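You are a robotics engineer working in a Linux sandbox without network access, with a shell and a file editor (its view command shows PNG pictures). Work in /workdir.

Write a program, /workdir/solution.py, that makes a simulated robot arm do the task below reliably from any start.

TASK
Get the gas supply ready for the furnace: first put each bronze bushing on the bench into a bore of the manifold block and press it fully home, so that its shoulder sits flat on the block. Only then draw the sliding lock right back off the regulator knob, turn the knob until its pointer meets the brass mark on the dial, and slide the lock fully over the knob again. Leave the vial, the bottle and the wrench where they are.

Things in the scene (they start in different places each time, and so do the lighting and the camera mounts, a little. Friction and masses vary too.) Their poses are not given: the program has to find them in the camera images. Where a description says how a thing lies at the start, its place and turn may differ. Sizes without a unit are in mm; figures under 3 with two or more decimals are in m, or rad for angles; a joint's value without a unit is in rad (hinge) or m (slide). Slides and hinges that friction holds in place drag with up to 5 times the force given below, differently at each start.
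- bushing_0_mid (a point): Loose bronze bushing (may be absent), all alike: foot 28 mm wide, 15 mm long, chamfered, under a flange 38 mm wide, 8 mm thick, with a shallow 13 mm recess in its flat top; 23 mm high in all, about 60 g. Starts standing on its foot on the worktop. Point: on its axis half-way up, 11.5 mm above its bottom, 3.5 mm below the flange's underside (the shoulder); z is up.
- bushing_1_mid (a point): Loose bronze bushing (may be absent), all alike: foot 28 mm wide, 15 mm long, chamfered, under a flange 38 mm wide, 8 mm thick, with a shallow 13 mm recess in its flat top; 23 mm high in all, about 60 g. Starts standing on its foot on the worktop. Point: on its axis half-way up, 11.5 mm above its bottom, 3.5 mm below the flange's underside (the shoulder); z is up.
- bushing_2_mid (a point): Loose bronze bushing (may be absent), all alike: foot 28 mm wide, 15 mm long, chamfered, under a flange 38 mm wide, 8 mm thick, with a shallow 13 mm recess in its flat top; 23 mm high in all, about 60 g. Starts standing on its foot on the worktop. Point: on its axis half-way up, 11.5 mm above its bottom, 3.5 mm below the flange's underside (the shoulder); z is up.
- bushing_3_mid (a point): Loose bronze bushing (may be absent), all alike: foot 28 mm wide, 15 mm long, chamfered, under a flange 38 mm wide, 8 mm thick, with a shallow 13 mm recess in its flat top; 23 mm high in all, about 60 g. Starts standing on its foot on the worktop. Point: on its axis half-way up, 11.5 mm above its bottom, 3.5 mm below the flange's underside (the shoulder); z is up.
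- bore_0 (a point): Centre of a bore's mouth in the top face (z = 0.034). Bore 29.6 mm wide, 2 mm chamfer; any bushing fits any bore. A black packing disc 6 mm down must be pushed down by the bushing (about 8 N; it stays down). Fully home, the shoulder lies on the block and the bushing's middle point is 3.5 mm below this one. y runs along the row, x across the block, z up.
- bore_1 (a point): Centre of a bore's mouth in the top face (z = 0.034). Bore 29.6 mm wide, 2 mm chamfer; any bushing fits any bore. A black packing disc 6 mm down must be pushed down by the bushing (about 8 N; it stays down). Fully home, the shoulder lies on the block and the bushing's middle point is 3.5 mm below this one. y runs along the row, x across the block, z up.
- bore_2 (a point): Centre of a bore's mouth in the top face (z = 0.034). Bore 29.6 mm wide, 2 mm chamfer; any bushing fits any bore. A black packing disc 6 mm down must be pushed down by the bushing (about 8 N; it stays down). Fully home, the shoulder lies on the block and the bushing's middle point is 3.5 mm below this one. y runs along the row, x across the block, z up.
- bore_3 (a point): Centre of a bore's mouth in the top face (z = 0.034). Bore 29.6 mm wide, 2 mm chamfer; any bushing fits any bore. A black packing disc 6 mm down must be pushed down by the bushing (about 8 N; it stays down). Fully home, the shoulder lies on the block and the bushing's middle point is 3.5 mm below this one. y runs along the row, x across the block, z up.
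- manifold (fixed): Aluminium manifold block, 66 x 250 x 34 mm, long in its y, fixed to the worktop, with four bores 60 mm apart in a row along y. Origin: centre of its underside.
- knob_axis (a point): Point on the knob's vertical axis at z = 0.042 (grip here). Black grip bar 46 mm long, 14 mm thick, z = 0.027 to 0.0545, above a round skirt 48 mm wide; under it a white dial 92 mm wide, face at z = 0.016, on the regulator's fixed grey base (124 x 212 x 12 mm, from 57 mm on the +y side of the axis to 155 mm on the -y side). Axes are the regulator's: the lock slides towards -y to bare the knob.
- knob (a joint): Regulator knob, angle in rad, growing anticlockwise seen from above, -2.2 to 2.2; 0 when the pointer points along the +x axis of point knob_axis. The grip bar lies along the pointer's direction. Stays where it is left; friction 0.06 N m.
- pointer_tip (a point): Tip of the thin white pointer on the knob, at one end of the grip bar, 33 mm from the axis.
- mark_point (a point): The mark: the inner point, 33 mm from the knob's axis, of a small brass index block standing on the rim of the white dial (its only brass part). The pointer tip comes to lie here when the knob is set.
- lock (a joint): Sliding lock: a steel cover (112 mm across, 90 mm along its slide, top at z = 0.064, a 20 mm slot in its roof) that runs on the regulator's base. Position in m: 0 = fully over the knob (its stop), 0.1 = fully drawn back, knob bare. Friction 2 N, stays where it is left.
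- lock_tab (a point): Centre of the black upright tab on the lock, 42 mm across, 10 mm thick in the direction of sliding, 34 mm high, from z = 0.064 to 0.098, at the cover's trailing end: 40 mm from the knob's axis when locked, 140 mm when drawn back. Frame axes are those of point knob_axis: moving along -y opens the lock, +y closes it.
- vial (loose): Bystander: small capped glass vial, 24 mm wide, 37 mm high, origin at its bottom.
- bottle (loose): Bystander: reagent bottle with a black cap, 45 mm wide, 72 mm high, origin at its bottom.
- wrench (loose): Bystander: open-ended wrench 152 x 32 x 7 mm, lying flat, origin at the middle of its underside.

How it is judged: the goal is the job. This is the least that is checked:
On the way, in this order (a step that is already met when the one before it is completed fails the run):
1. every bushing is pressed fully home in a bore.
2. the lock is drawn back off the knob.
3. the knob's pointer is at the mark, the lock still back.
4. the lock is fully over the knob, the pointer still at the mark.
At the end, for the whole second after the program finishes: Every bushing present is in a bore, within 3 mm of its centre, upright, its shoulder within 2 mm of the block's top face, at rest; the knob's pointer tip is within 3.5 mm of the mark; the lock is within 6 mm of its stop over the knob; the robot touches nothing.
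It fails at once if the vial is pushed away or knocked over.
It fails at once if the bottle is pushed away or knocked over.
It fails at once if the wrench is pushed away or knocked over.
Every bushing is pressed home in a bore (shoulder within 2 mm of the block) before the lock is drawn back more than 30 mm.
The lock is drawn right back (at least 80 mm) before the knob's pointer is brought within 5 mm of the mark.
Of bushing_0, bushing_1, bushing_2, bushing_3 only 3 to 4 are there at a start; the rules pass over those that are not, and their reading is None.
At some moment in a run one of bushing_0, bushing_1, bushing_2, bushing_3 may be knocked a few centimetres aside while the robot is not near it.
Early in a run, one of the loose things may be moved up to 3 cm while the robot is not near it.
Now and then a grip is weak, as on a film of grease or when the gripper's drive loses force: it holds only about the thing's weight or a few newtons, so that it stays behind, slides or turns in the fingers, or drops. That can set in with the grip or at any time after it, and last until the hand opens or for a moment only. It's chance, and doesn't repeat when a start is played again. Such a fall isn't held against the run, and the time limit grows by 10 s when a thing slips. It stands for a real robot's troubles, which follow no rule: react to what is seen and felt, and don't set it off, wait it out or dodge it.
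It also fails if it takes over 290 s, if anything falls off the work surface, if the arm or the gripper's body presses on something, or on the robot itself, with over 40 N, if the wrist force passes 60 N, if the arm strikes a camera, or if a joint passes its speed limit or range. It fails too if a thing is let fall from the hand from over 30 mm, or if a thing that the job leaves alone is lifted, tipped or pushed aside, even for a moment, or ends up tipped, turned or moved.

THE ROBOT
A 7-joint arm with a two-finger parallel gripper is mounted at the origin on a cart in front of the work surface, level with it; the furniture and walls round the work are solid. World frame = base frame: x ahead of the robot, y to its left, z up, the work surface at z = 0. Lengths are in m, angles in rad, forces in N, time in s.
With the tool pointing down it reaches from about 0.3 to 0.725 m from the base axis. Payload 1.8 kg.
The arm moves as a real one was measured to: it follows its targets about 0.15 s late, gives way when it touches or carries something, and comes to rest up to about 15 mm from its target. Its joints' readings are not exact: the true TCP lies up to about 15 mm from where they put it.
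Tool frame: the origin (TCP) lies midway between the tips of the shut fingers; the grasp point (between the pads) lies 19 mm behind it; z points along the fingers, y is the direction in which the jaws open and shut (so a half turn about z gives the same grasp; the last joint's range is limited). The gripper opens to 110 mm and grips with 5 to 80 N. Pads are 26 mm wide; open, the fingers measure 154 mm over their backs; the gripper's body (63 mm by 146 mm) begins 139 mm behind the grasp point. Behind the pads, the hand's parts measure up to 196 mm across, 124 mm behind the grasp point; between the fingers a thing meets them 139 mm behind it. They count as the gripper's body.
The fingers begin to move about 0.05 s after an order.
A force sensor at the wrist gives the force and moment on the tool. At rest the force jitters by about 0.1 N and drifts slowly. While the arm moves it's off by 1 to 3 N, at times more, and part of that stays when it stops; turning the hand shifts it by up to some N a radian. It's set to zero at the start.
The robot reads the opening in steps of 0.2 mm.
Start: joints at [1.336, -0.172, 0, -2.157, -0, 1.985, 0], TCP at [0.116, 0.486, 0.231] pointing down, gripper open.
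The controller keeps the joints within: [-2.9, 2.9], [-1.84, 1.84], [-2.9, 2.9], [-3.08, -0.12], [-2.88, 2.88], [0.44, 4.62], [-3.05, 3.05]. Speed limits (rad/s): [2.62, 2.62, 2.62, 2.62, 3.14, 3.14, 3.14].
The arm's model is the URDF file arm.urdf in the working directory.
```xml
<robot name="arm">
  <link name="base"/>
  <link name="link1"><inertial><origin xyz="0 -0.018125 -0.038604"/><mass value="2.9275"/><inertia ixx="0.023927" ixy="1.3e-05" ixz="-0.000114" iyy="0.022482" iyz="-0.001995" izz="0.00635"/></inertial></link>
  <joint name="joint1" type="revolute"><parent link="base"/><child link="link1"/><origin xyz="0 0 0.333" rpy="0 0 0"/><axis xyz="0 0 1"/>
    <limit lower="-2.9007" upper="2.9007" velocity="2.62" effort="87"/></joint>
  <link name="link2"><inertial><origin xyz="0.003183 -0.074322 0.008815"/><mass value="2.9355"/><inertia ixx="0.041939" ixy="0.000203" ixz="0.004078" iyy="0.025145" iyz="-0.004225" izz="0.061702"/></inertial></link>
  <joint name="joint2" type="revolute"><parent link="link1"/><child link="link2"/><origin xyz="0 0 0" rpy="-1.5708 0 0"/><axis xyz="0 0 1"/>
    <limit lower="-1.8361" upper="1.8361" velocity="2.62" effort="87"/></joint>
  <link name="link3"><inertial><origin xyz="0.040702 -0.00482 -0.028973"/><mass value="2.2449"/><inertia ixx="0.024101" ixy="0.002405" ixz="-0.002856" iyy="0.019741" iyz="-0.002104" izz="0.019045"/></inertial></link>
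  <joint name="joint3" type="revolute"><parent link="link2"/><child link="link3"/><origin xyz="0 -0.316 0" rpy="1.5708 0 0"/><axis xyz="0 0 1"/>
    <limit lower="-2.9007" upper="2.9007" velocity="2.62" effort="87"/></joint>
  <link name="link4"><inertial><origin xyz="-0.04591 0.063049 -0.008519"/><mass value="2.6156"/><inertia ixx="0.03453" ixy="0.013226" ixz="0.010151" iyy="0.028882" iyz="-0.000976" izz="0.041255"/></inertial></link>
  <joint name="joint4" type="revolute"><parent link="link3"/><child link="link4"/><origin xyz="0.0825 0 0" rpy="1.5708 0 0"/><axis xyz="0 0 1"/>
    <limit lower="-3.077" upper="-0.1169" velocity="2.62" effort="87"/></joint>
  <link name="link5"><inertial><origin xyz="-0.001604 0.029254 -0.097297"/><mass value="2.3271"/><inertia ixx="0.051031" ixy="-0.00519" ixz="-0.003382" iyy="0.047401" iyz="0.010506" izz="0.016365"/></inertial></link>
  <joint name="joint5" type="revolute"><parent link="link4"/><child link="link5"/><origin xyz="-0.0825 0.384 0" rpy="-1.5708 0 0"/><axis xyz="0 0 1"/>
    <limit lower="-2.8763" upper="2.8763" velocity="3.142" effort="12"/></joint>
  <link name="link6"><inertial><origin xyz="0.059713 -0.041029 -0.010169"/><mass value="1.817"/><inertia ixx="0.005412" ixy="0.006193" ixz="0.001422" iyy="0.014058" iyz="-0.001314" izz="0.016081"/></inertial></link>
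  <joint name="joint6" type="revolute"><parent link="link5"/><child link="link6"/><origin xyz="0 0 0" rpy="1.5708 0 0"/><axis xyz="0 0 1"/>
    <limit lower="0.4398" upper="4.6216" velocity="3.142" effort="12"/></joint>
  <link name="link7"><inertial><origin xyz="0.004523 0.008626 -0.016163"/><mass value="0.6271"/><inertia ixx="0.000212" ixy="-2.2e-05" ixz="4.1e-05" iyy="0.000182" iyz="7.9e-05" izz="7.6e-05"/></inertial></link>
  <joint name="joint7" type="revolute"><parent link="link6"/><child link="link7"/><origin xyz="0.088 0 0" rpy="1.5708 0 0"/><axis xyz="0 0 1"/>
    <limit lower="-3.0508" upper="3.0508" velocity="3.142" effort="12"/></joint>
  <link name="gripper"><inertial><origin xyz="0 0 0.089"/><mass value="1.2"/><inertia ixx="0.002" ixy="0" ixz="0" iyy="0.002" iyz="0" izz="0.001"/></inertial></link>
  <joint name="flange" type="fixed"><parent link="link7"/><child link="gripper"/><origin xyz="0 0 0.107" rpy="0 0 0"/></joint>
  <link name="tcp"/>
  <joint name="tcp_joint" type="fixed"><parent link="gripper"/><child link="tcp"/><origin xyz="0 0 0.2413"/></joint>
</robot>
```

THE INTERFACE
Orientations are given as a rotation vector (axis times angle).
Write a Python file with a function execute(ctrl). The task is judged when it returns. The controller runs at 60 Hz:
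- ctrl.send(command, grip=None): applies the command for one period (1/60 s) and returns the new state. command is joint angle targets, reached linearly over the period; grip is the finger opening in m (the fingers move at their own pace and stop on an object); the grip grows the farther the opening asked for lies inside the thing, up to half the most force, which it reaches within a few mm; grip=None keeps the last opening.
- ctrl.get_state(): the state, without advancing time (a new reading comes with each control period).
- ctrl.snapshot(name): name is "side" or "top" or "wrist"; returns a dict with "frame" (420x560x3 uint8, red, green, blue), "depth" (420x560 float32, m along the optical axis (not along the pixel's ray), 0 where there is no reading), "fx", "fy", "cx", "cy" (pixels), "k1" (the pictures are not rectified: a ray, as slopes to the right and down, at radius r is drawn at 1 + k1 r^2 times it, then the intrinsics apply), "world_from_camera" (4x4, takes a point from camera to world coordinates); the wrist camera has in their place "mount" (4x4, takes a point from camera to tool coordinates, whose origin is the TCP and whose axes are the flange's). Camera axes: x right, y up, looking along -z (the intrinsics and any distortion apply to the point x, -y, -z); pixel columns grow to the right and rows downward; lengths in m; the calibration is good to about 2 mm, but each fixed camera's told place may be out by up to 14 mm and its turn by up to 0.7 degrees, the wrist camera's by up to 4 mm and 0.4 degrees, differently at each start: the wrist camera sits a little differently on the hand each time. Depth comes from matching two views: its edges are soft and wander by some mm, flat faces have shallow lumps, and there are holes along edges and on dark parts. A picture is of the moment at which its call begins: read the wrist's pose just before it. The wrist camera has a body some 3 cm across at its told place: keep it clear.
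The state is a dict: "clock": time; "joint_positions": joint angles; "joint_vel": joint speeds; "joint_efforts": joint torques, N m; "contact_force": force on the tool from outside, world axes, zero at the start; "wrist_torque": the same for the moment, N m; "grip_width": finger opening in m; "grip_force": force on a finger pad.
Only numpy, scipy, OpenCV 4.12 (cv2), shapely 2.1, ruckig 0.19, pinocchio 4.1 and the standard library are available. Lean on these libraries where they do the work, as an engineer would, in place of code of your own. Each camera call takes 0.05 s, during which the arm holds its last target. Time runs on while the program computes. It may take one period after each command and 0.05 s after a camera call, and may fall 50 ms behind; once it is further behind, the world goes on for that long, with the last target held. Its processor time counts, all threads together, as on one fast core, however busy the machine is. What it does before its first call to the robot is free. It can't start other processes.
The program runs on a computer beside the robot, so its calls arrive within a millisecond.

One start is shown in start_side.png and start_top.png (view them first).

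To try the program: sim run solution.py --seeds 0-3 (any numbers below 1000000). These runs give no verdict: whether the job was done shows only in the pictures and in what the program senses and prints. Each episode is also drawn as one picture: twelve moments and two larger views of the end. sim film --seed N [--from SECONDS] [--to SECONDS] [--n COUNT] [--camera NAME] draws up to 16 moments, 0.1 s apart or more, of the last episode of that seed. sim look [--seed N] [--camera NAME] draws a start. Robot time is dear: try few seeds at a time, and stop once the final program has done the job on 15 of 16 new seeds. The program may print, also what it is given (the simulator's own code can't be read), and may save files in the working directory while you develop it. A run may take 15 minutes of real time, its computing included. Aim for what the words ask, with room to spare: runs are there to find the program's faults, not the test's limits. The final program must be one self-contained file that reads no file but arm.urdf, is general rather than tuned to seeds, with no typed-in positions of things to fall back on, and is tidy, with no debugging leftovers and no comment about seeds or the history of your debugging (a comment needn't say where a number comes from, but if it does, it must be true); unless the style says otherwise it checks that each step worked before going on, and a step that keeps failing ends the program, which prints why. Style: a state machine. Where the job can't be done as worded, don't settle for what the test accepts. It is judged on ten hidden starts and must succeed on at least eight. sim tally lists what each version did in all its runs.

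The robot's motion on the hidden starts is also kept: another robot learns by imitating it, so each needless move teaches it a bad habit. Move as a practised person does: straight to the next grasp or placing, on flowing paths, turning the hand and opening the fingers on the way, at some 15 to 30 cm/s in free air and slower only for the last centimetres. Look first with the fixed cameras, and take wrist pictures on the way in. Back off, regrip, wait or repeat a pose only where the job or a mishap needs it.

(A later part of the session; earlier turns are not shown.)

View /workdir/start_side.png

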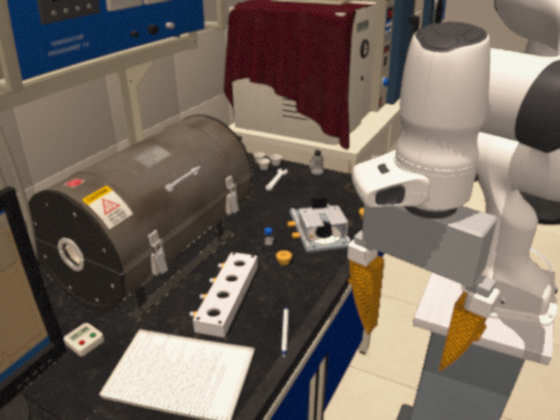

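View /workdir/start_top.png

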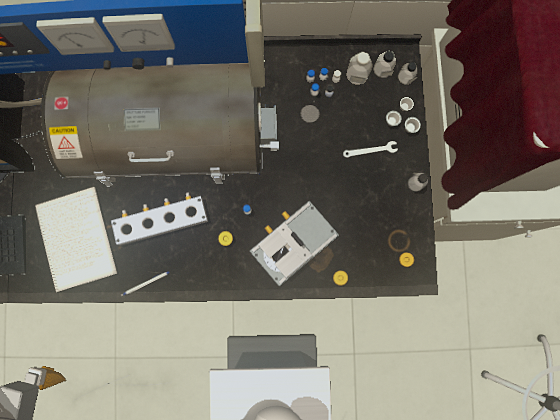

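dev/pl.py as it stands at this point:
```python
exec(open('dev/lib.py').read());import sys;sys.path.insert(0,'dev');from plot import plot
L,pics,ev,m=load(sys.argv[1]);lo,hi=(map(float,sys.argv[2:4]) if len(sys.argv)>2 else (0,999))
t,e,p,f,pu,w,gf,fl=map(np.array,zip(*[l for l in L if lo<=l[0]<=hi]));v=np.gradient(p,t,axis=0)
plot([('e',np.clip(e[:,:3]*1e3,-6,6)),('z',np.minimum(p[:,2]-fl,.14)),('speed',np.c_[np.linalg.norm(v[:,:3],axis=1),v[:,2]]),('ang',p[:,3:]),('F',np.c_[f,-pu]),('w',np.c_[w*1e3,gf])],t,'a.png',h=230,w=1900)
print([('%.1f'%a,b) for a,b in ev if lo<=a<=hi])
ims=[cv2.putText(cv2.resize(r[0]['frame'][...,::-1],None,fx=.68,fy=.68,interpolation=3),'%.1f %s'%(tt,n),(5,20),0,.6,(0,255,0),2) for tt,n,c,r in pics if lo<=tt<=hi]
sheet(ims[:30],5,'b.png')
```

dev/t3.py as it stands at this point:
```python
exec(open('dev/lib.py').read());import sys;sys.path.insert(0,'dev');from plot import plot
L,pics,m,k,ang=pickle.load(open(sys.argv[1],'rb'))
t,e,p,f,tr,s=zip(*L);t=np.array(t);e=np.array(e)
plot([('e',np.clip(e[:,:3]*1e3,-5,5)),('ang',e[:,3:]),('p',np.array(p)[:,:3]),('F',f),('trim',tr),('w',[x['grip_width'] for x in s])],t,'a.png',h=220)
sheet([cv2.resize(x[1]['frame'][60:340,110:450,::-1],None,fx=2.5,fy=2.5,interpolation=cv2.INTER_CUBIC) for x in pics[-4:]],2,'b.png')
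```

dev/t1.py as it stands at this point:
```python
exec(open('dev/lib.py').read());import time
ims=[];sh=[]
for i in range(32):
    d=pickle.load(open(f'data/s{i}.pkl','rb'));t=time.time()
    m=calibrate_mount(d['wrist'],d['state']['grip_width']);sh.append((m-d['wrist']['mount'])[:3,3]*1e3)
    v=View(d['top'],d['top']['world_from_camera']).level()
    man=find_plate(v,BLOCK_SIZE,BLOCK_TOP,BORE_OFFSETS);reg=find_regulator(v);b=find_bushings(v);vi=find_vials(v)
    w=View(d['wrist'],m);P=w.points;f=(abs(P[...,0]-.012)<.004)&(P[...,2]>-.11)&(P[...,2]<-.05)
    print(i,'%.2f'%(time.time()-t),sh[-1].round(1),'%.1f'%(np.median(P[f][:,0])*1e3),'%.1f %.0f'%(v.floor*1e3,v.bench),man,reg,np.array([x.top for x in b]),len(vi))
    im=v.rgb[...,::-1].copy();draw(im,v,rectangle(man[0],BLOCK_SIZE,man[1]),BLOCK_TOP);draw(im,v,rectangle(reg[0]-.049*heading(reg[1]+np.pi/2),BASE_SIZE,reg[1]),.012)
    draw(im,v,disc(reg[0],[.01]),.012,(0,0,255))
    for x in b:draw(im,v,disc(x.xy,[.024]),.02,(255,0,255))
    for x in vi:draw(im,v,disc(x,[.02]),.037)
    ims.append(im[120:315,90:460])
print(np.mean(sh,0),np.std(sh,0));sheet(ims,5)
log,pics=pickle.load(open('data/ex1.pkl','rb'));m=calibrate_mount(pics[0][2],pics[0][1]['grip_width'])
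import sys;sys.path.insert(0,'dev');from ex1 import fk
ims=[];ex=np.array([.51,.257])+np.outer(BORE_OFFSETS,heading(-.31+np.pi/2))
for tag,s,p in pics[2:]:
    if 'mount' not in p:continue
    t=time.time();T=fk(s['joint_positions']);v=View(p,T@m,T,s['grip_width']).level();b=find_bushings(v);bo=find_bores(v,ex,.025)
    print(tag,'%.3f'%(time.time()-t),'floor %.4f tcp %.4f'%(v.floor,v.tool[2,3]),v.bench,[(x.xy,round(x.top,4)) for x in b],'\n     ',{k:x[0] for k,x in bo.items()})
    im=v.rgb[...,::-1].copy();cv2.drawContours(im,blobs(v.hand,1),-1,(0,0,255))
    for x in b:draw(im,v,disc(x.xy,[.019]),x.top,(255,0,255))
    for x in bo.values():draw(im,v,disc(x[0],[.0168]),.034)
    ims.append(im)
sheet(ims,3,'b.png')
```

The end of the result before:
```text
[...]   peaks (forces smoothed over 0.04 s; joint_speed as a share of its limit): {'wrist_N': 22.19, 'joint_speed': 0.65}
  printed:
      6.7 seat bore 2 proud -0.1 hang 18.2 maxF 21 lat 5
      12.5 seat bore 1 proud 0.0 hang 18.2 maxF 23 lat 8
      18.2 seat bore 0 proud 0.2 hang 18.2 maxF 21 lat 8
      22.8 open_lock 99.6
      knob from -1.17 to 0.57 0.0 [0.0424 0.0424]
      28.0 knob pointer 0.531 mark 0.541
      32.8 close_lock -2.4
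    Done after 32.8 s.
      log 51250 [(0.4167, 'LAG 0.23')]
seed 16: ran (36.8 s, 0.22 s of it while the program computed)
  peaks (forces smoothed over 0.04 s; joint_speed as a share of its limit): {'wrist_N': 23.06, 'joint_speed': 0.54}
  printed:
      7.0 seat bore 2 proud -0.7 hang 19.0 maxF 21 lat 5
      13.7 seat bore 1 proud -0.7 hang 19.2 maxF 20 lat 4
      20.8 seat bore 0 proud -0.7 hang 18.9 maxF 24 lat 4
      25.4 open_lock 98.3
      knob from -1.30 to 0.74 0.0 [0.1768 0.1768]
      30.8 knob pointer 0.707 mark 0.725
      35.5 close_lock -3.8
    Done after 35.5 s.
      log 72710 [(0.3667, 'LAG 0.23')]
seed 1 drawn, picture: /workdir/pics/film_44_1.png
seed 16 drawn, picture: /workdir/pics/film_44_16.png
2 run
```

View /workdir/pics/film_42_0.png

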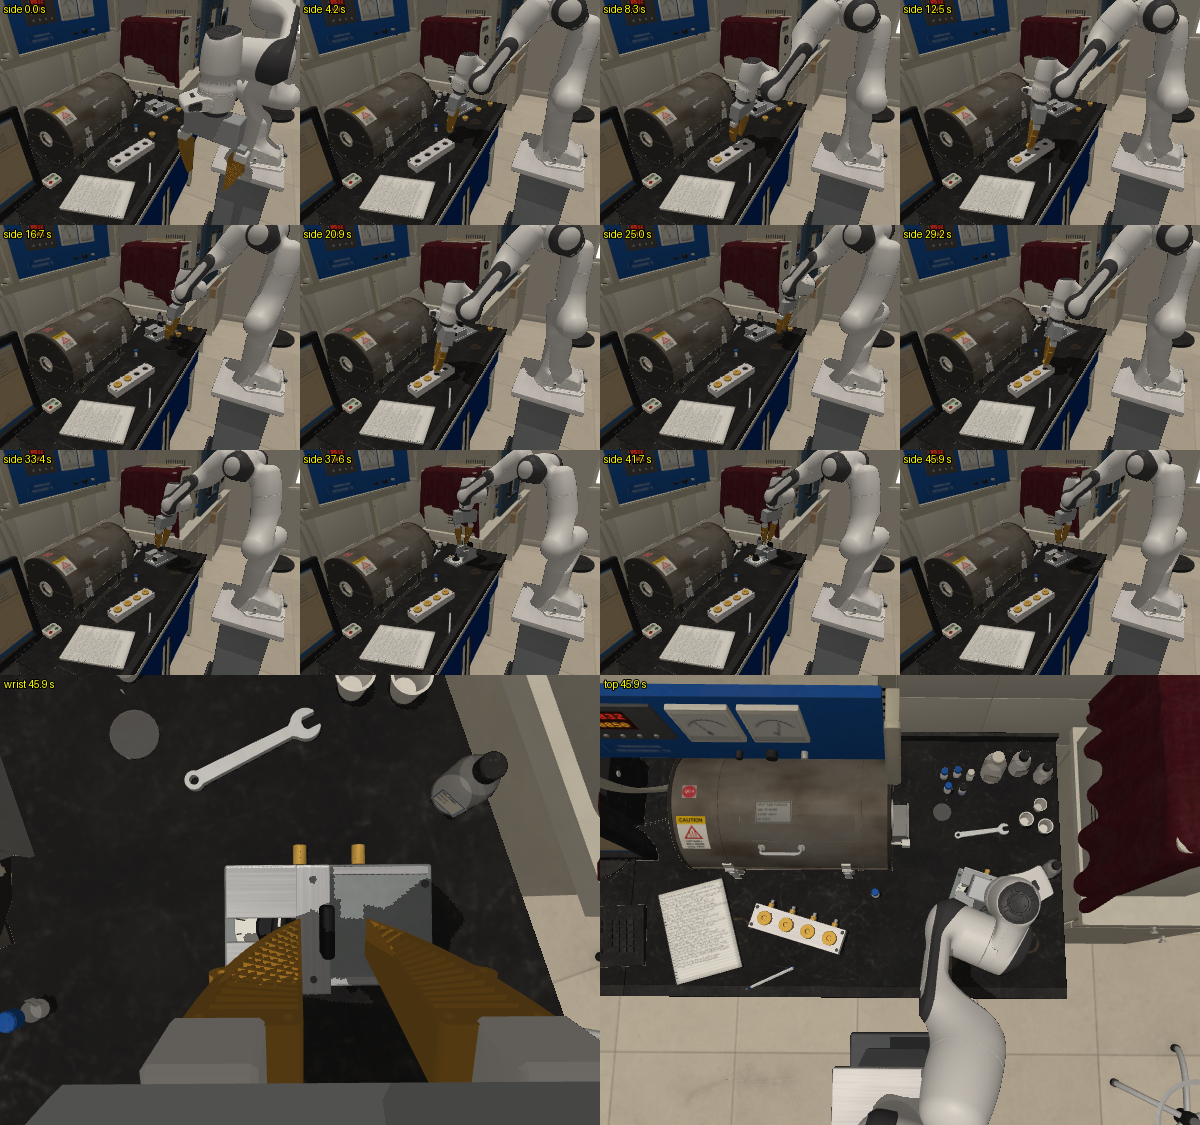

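```bash
cd /workdir; python3 dev/pl.py 72710 0 15; cp a.png c.png; cp b.png d.png; python3 dev/pl.py 72710 20 37
```

View /workdir/c.png

View /workdir/d.png

View /workdir/a.png

View /workdir/b.png

```text
[('0.0', 'survey'), ('0.1', 'pick'), ('0.4', 'LAG 0.23'), ('3.6', 'carry'), ('5.2', 'insert'), ('6.9', 'check_seat'), ('7.0', 'pick'), ('10.1', 'carry'), ('11.9', 'insert'), ('13.6', 'check_seat'), ('13.7', 'pick')]
[('20.7', 'check_seat'), ('20.8', 'open_lock'), ('25.4', 'turn_knob'), ('30.3', 'check_knob'), ('30.8', 'close_lock')]
```

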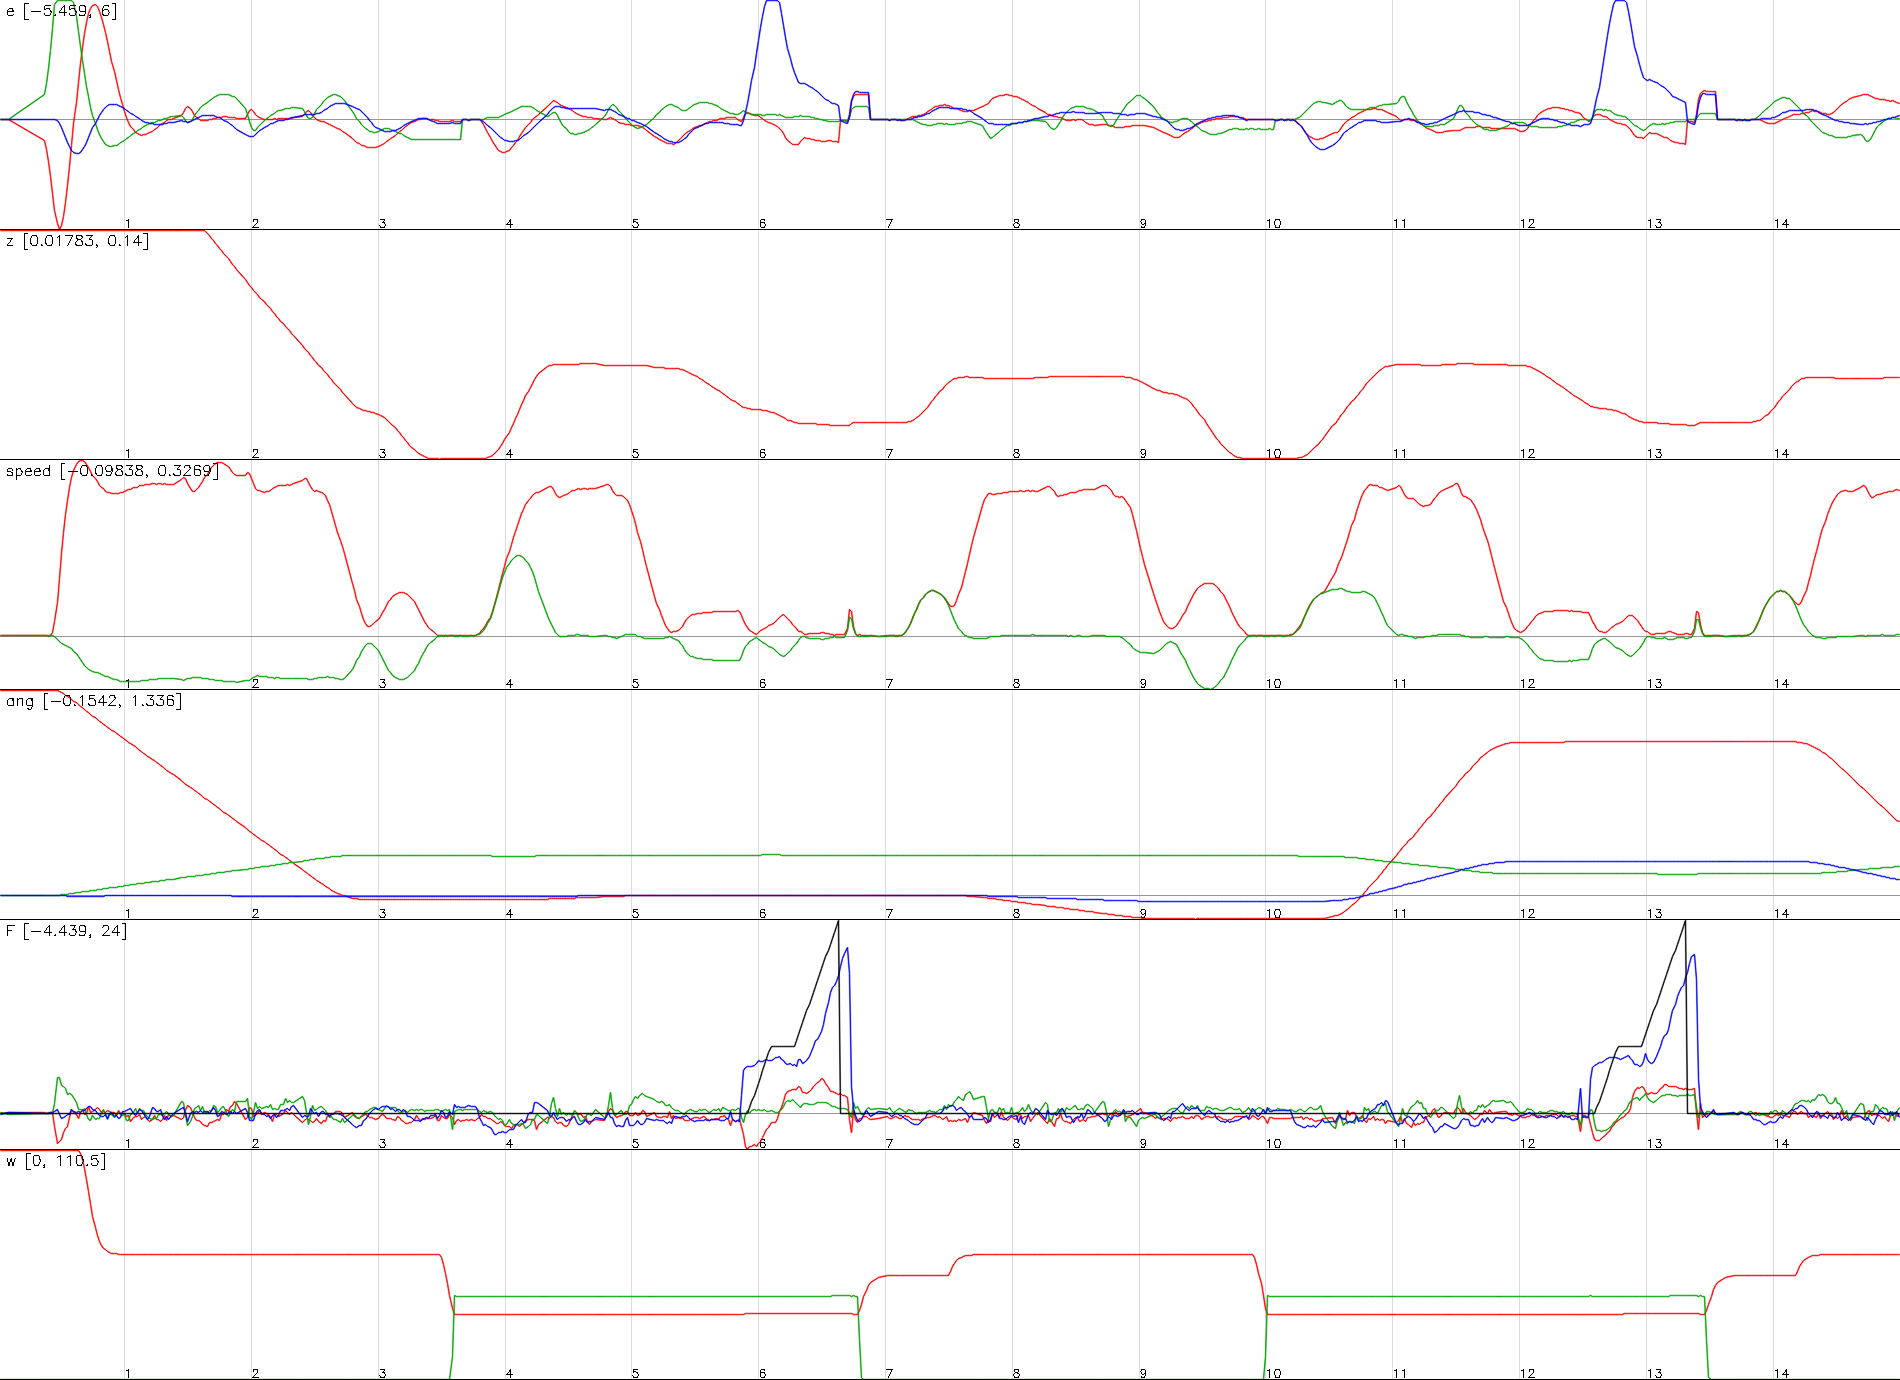

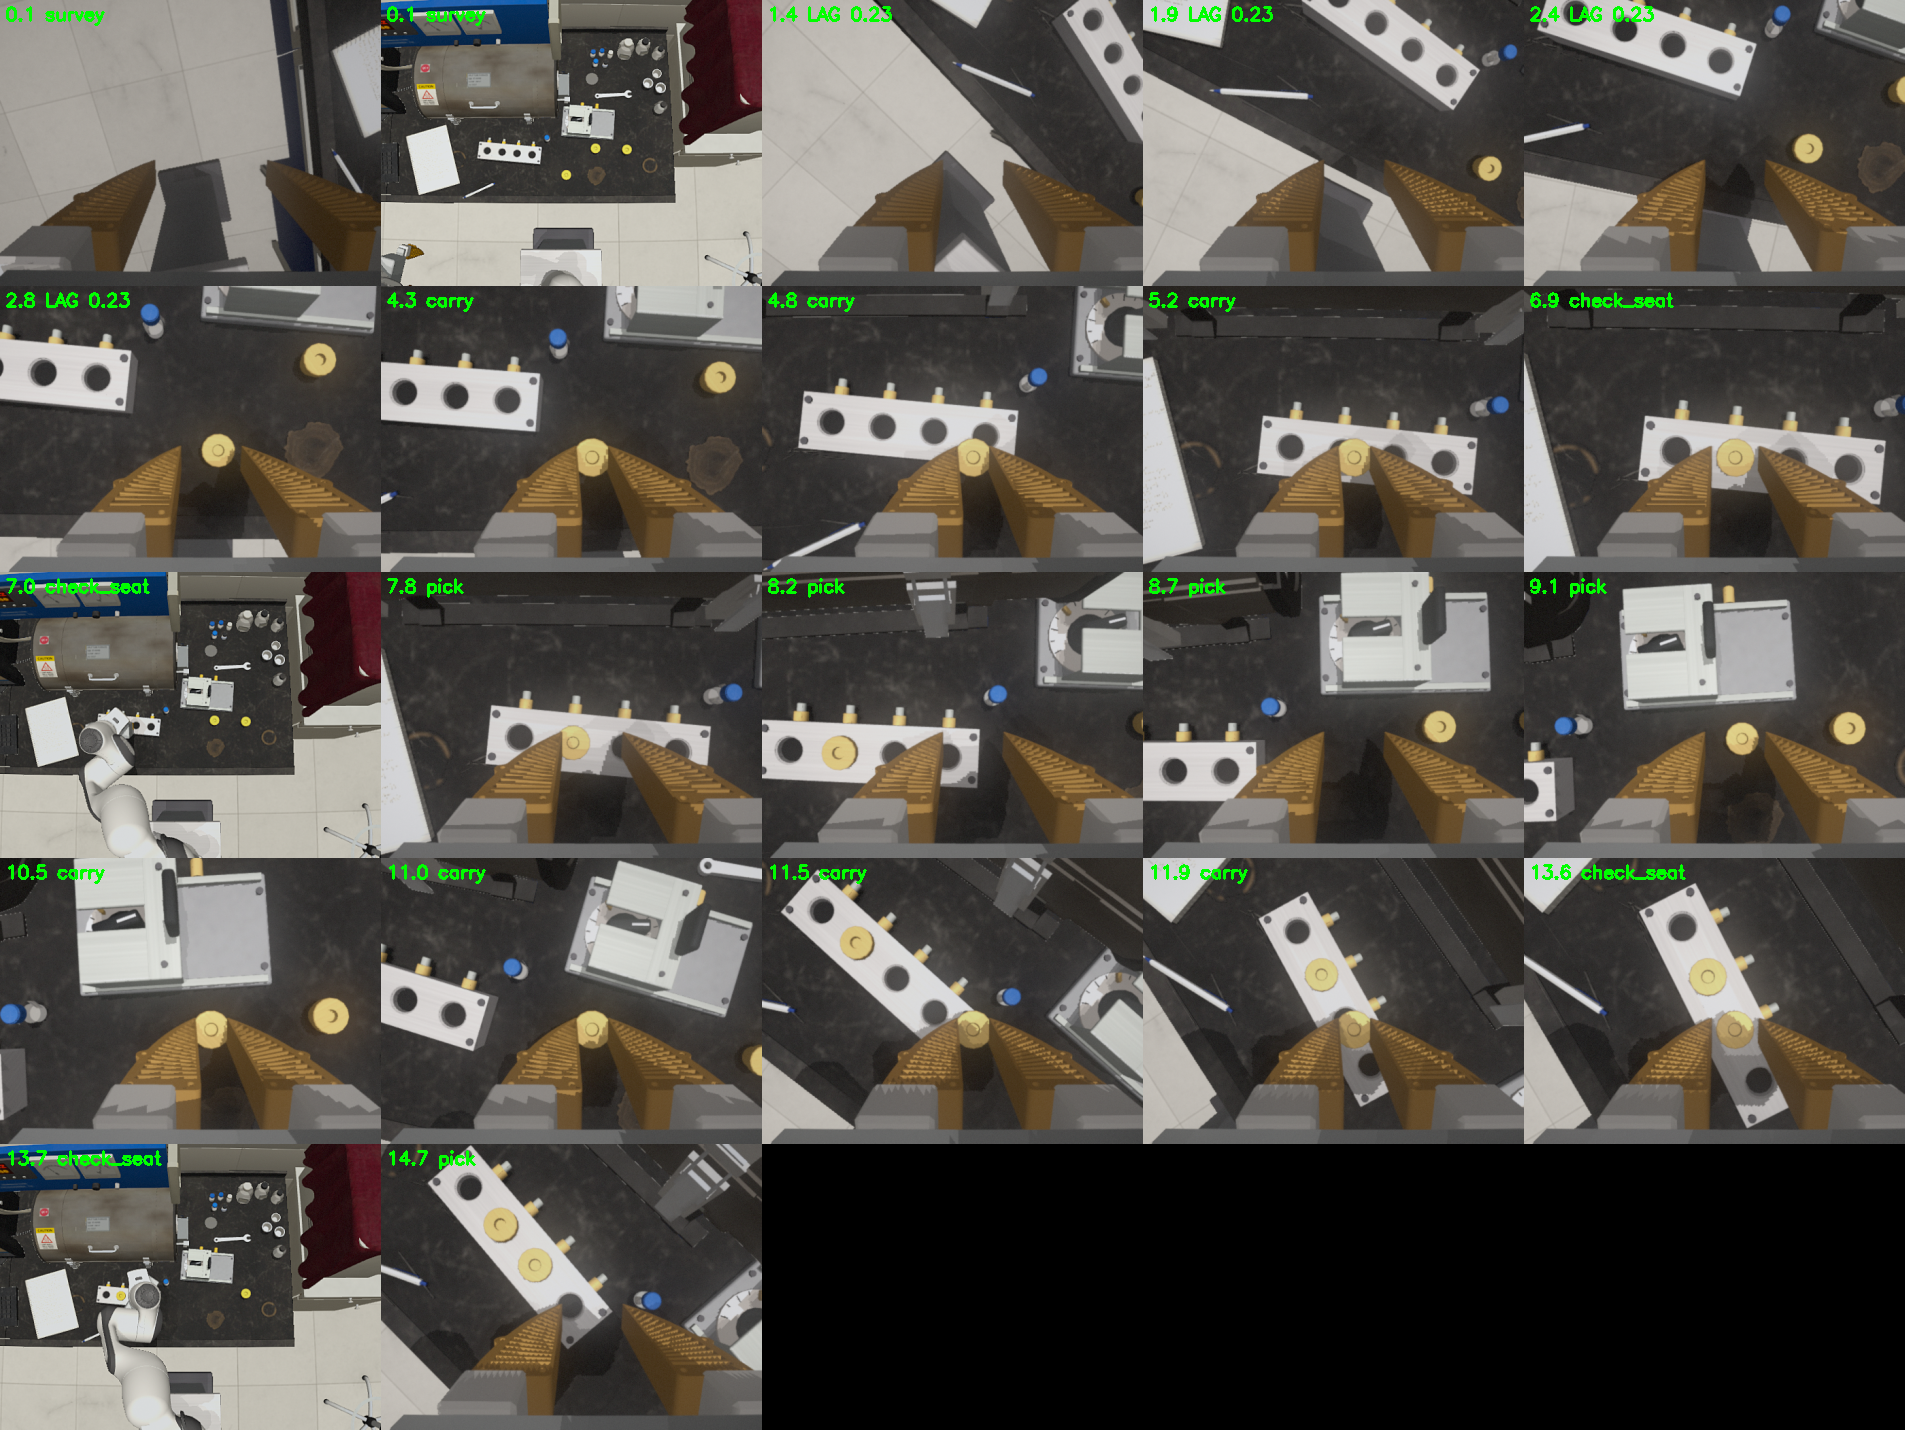

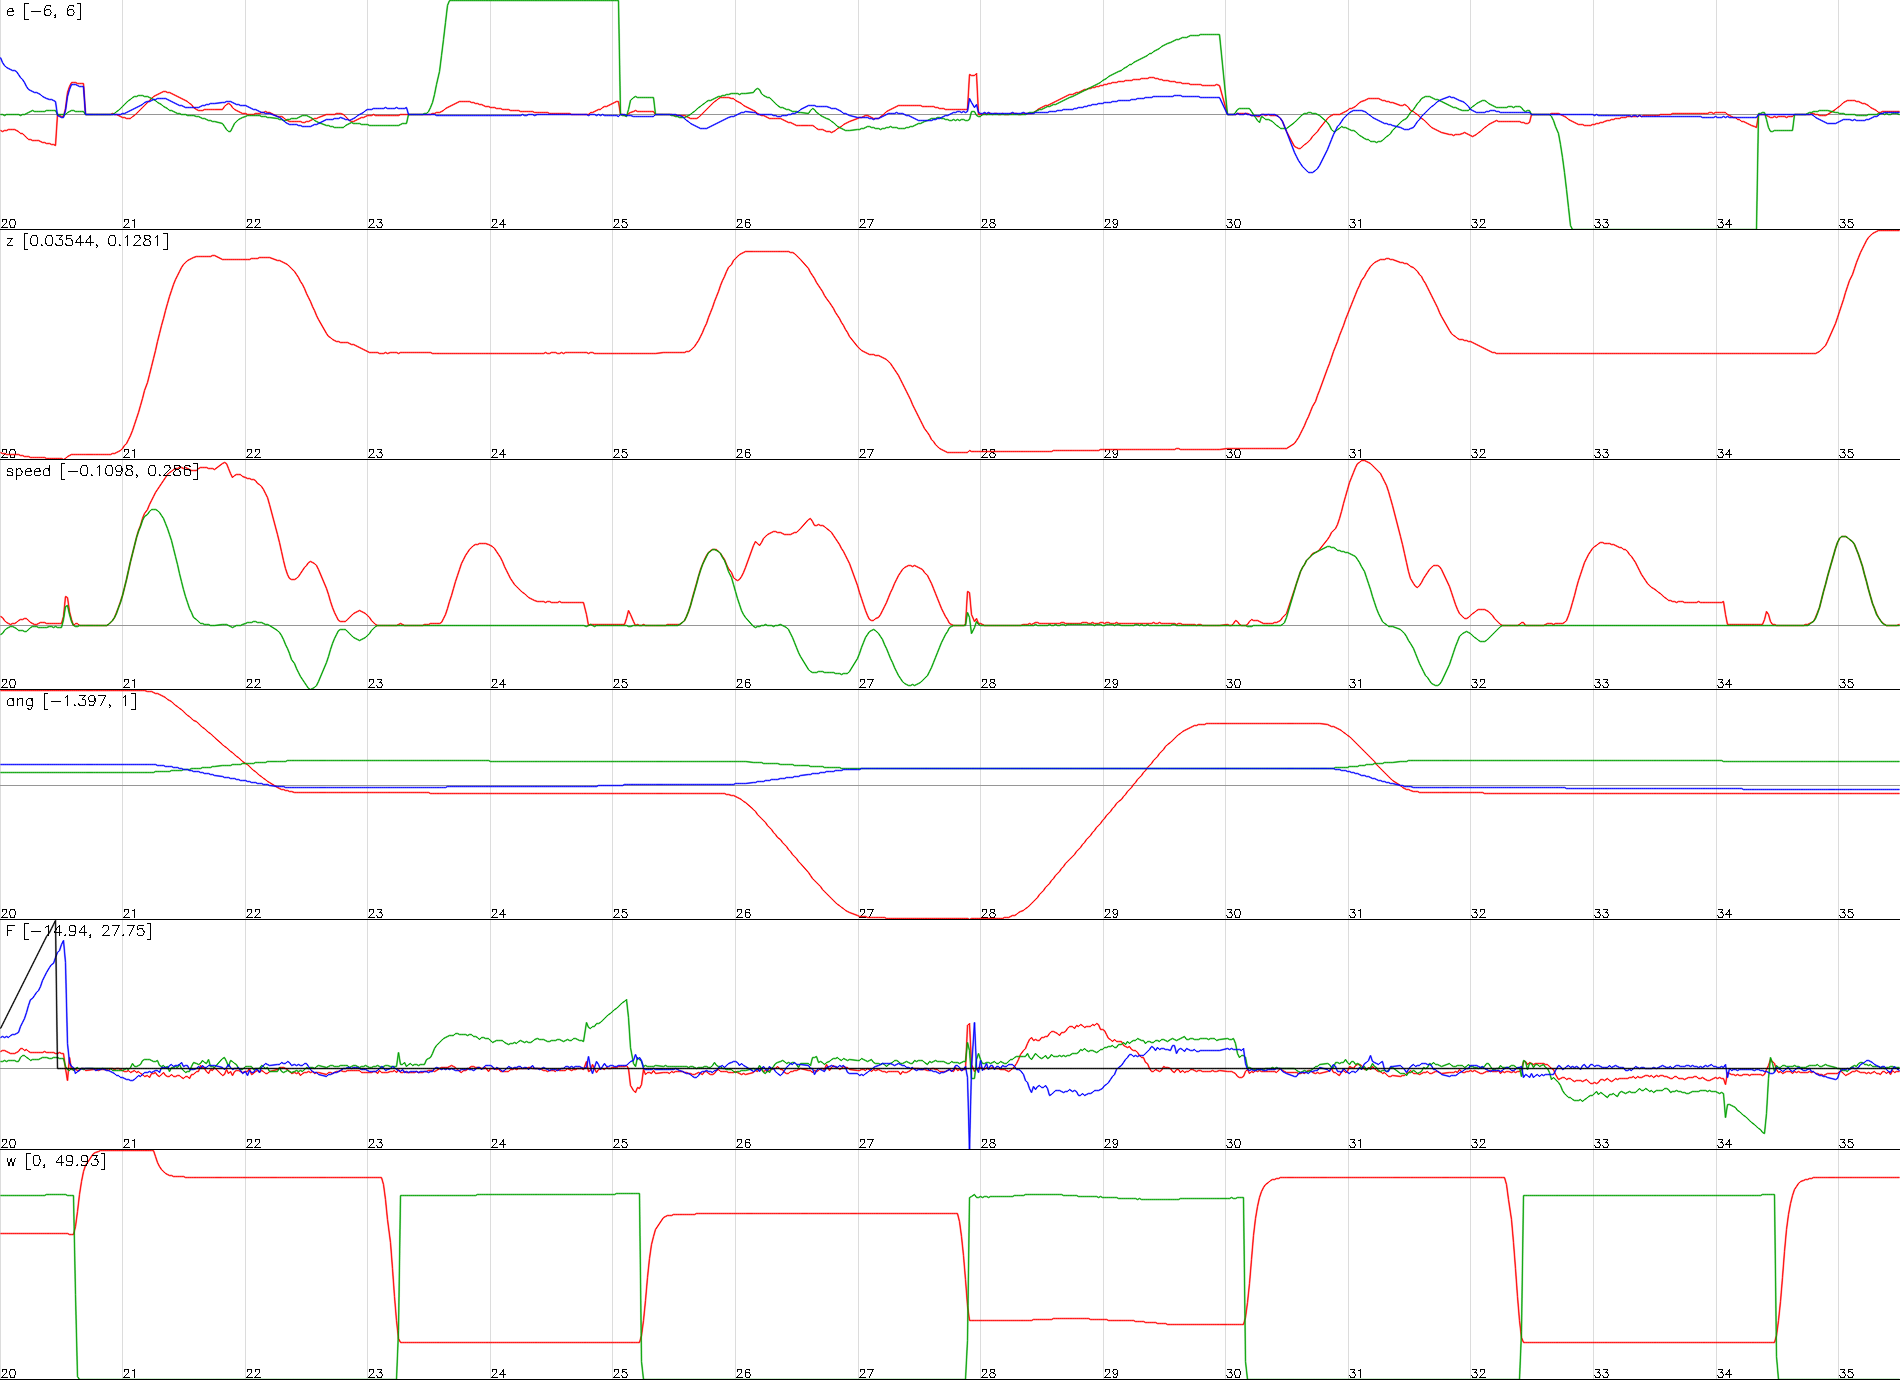

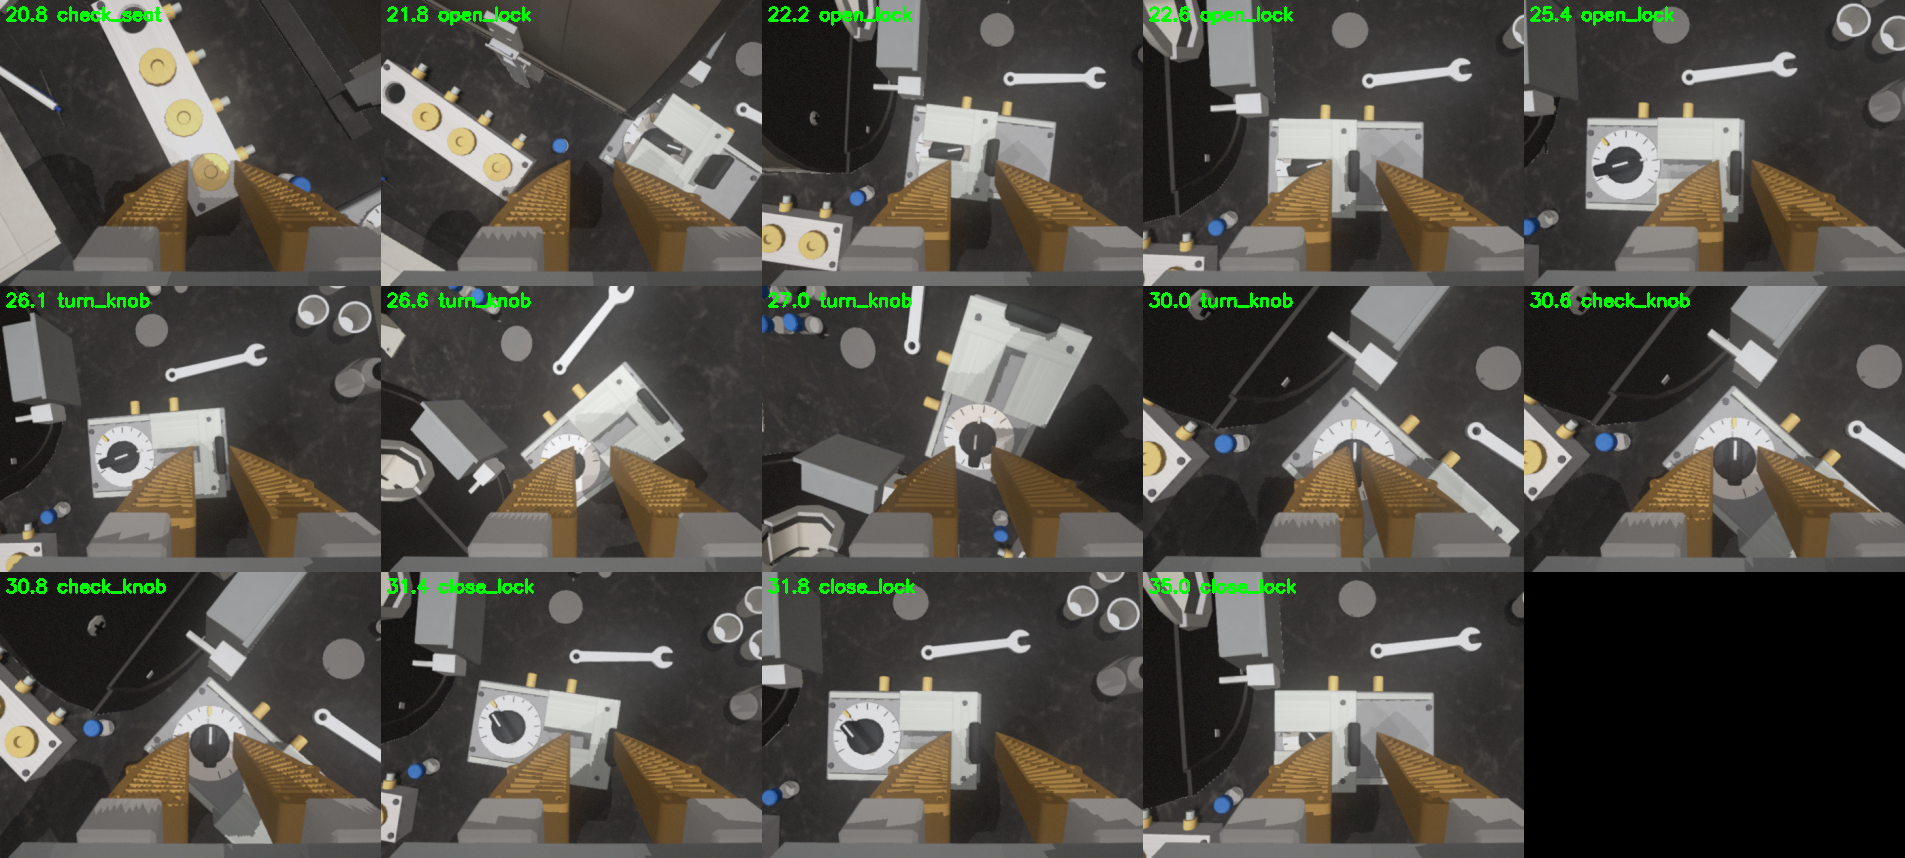

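```bash
cd /workdir; cat > dev/t6.py <<'E'
exec(open('dev/lib.py').read())
for key in('51250','72710'):
    L,pics,ev,m=load(key);R={'loose':[],'seat':[],'block':[],'ring':[]}
    for p in pics[2:]:
        if p[2]!='wrist':continue
        v=mkview(p,m)
        for b in find_bushings(v):
            far=np.linalg.norm(b.xy-v.tool[:2,3])>.04
            if abs(b.top-.023)<.003 and (p[1]!='carry' or far):R['loose'].append(b.top);R['ring'].append(np.nanmedian(v.sample(v.height,disc(b.xy,[.016]),b.top)))
            elif abs(b.top-.042)<.003 and far:
                R['seat'].append(b.top);R['block'].append(np.nanmedian(v.sample(v.height,disc(b.xy,[.027]),.034)))
    print(key,{k:(len(x),round(np.median(x)*1e3,2),round(np.std(x)*1e3,2)) for k,x in R.items()})
class C:
    def get_state(s):return dict(clock=0,joint_positions=np.array([1.336,-.172,0,-2.157,0,1.985,0]))
a=Arm(C())
for r in(.3,.38,.45,.55,.65):
    o=[]
    for l in(-.9,-.6,-.3,0,.26,.4,.6,.8,1.):
        q=a.solve(make_pose((r,0),.03,0,l),np.array([0,.3,0,-1.9,0,2.2,0]),12);J=a.jacobian(q,a.tcp_frame)
        o.append('%5.2f/%5.2f/%6.3f/%.2f'%(q[3],q[5],np.linalg.det(J[:,DRIVEN]),np.linalg.svd(J)[1][-1]))
    print(r,*o)
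E
python3 dev/t6.py
```

```text
51250 {'loose': (19, np.float32(22.68), np.float32(0.1)), 'seat': (9, np.float32(42.14), np.float32(0.14)), 'block': (9, np.float32(34.49), np.float32(0.26)), 'ring': (19, np.float32(22.84), np.float32(0.68))}
72710 {'loose': (11, np.float32(22.4), np.float32(0.1)), 'seat': (21, np.float32(41.34), np.float32(0.16)), 'block': (21, np.float32(33.92), np.float32(0.25)), 'ring': (11, np.float32(22.54), np.float32(0.12))}
0.3 -2.01/ 1.60/-0.073/0.19 -2.35/ 1.92/-0.055/0.21 -2.69/ 2.24/-0.031/0.21 -3.02/ 2.55/-0.012/0.14 -3.31/ 2.83/-0.003/0.07 -3.46/ 2.98/-0.001/0.04 -3.53/ 3.88/ 0.000/0.02 -3.31/ 5.11/ 0.003/0.07 -3.10/ 5.54/ 0.004/0.12
0.38 -1.65/ 1.44/-0.078/0.15 -2.06/ 1.82/-0.070/0.19 -2.43/ 2.19/-0.045/0.21 -2.78/ 2.58/-0.019/0.19 -3.06/ 2.97/-0.005/0.13 -3.19/ 3.24/-0.001/0.10 -3.30/ 3.80/ 0.003/0.07 -3.26/ 4.56/ 0.005/0.08 -3.10/ 5.12/ 0.007/0.12
0.45 -1.23/ 1.25/-0.063/0.10 -1.76/ 1.70/-0.078/0.16 -2.19/ 2.12/-0.058/0.20 -2.56/ 2.55/-0.028/0.22 -2.84/ 2.97/-0.008/0.13 -2.97/ 3.23/-0.000/0.05 -3.10/ 3.71/ 0.006/0.11 -3.12/ 4.28/ 0.009/0.11 -3.02/ 4.81/ 0.012/0.13
0.55 -0.37/ 0.87/ 0.008/0.01 -1.18/ 1.45/-0.062/0.09 -1.78/ 1.97/-0.073/0.16 -2.22/ 2.45/-0.044/0.20 -2.52/ 2.89/-0.015/0.15 -2.66/ 3.15/-0.003/0.05 -2.80/ 3.57/ 0.009/0.10 -2.86/ 4.03/ 0.017/0.16 -2.82/ 4.48/ 0.021/0.17
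0.65 -0.30/ 0.93/ 0.014/0.02 -0.30/ 1.07/ 0.015/0.02 -1.21/ 1.73/-0.064/0.10 -1.81/ 2.30/-0.061/0.17 -2.17/ 2.77/-0.029/0.20 -2.33/ 3.03/-0.011/0.13 -2.49/ 3.42/ 0.009/0.10 -2.57/ 3.82/ 0.022/0.17 -2.57/ 4.22/ 0.031/0.21
```

```bash
cd /workdir; cat > dev/t7.py <<'E'
exec(open('dev/lib.py').read())
for key in('51250','72710'):
    L,pics,ev,m=load(key);top=mkview(pics[1],m);c,a=find_plate(top,BLOCK_SIZE,BLOCK_TOP,BORE_OFFSETS);B=c+np.outer(BORE_OFFSETS,heading(a+np.pi/2))
    for p in pics[2:22]:
        if p[2]!='wrist':continue
        v=mkview(p,m)
        if v is None:continue
        r={i:find_dark_disc(v,x,.029,BORE_RADIUS,.029) for i,x in enumerate(B)};r={i:x for i,x in r.items() if x}
        if len(r)>1:
            f=np.polyfit(BORE_OFFSETS[list(r)],[x[0] for x in r.values()],1)
            print(key,'%.1f'%p[0],p[1],list(r),'scale %.4f ang %.4f'%(np.linalg.norm(f[0]),np.arctan2(-f[0][0],f[0][1])),f[1],'cam',v.pose[:3,3],'floor %.4f'%v.floor,'blk %.4f'%np.nanmedian([v.sample(v.height,disc(x[0],[.025]),.034) for x in r.values()]),np.round([x[1] for x in r.values()],2))
E
python3 dev/t7.py
```

```text
51250 1.8 LAG 0.23 [0, 1, 2, 3] scale 1.0216 ang 0.2608 [0.5583 0.1727] cam [0.3252 0.2851 0.3613] floor 0.0046 blk 0.0341 [0.01 0.08 0.11 0.04]
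51250 2.2 LAG 0.23 [0, 3] scale 1.0191 ang 0.2610 [0.5588 0.1738] cam [0.4084 0.1614 0.3237] floor 0.0052 blk 0.0343 [0.13 0.17]
51250 2.6 LAG 0.23 [0, 1, 2, 3] scale 1.0232 ang 0.2621 [0.5588 0.1748] cam [0.4649 0.0661 0.2902] floor 0.0057 blk 0.0343 [0.23 0.2  0.1  0.04]
51250 4.0 carry [0, 1, 2] scale 1.0227 ang 0.2646 [0.5591 0.1751] cam [0.4721 0.0574 0.2638] floor 0.0059 blk 0.0344 [0.21 0.17 0.08]
51250 4.5 carry [2, 3] scale 1.0204 ang 0.2582 [0.557  0.1741] cam [0.5173 0.1323 0.2993] floor 0.0062 blk 0.0344 [0.43 0.14]
51250 4.8 carry [1, 3] scale 1.0084 ang 0.2625 [0.5557 0.1743] cam [0.5633 0.2153 0.2996] floor 0.0071 blk 0.0348 [0.48 0.12]
51250 7.9 pick [0, 1, 3] scale 1.0119 ang 0.2598 [0.5568 0.1742] cam [0.5723 0.0755 0.2971] floor 0.0068 blk 0.0345 [0.88 0.27 0.03]
51250 8.3 pick [0, 1] scale 0.9940 ang 0.2667 [0.5576 0.172 ] cam [ 0.5692 -0.0249  0.2902] floor 0.0067 blk 0.0345 [0.24 0.06]
51250 9.8 carry [0, 1] scale 1.0546 ang 0.2579 [0.5572 0.177 ] cam [ 0.5699 -0.0327  0.273 ] floor 0.0068 blk 0.0343 [0.15 0.04]
72710 1.4 LAG 0.23 [1, 2, 3] scale 1.0050 ang -0.1053 [0.5371 0.2034] cam [0.2895 0.3694 0.3809] floor 0.0099 blk 0.0341 [0.07 0.09 0.1 ]
72710 1.9 LAG 0.23 [0, 1, 2] scale 1.0044 ang -0.1043 [0.5392 0.2036] cam [0.3882 0.2449 0.3443] floor 0.0099 blk 0.0340 [0.14 0.19 0.21]
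72710 2.4 LAG 0.23 [0, 1, 2, 3] scale 1.0057 ang -0.1046 [0.541 0.203] cam [0.4347 0.1144 0.3127] floor 0.0099 blk 0.0340 [0.35 0.26 0.16 0.1 ]
72710 2.8 LAG 0.23 [0, 1] scale 1.0059 ang -0.1051 [0.5423 0.2023] cam [0.4679 0.0098 0.2839] floor 0.0099 blk 0.0339 [0.22 0.11]
72710 4.3 carry [0, 1, 2] scale 1.0065 ang -0.1050 [0.5417 0.2028] cam [0.4892 0.0402 0.2948] floor 0.0101 blk 0.0339 [0.38 0.18 0.1 ]
72710 4.8 carry [2, 3] scale 1.0068 ang -0.1034 [0.5401 0.2044] cam [0.5308 0.1546 0.2995] floor 0.0109 blk 0.0340 [0.41 0.19]
72710 5.2 carry [0, 3] scale 1.0050 ang -0.1038 [0.5388 0.2052] cam [0.5607 0.2475 0.2986] floor 0.0115 blk 0.0341 [0.14 0.65]
72710 6.9 check_seat [0, 3] scale 1.0077 ang -0.1027 [0.539  0.2057] cam [0.5632 0.2584 0.2689] floor 0.0114 blk 0.0341 [0.09 0.39]
72710 8.2 pick [0, 1, 3] scale 1.0072 ang -0.1026 [0.5407 0.204 ] cam [0.5704 0.1068 0.2931] floor 0.0111 blk 0.0343 [0.15 0.09 0.11]
72710 8.7 pick [0, 1] scale 1.0070 ang -0.1042 [0.5419 0.2026] cam [ 0.5744 -0.0164  0.2935] floor 0.0111 blk 0.0340 [0.19 0.11]
72710 11.0 carry [0, 1] scale 1.0072 ang -0.1051 [0.5419 0.2013] cam [ 0.5753 -0.0236  0.2986] floor 0.0108 blk 0.0339 [0.18 0.1 ]
72710 11.5 carry [1, 3] scale 1.0058 ang -0.1050 [0.5409 0.2016] cam [0.5572 0.0976 0.2997] floor 0.0107 blk 0.0340 [0.44 0.11]
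72710 13.6 check_seat [0, 3] scale 0.9965 ang -0.0991 [0.5407 0.2032] cam [0.5337 0.1963 0.2699] floor 0.0104 blk 0.0341 [0.09 0.28]
72710 14.7 pick [0, 3] scale 1.0063 ang -0.1077 [0.5405 0.2016] cam [0.5502 0.1184 0.2927] floor 0.0104 blk 0.0341 [0.51 0.13]
```

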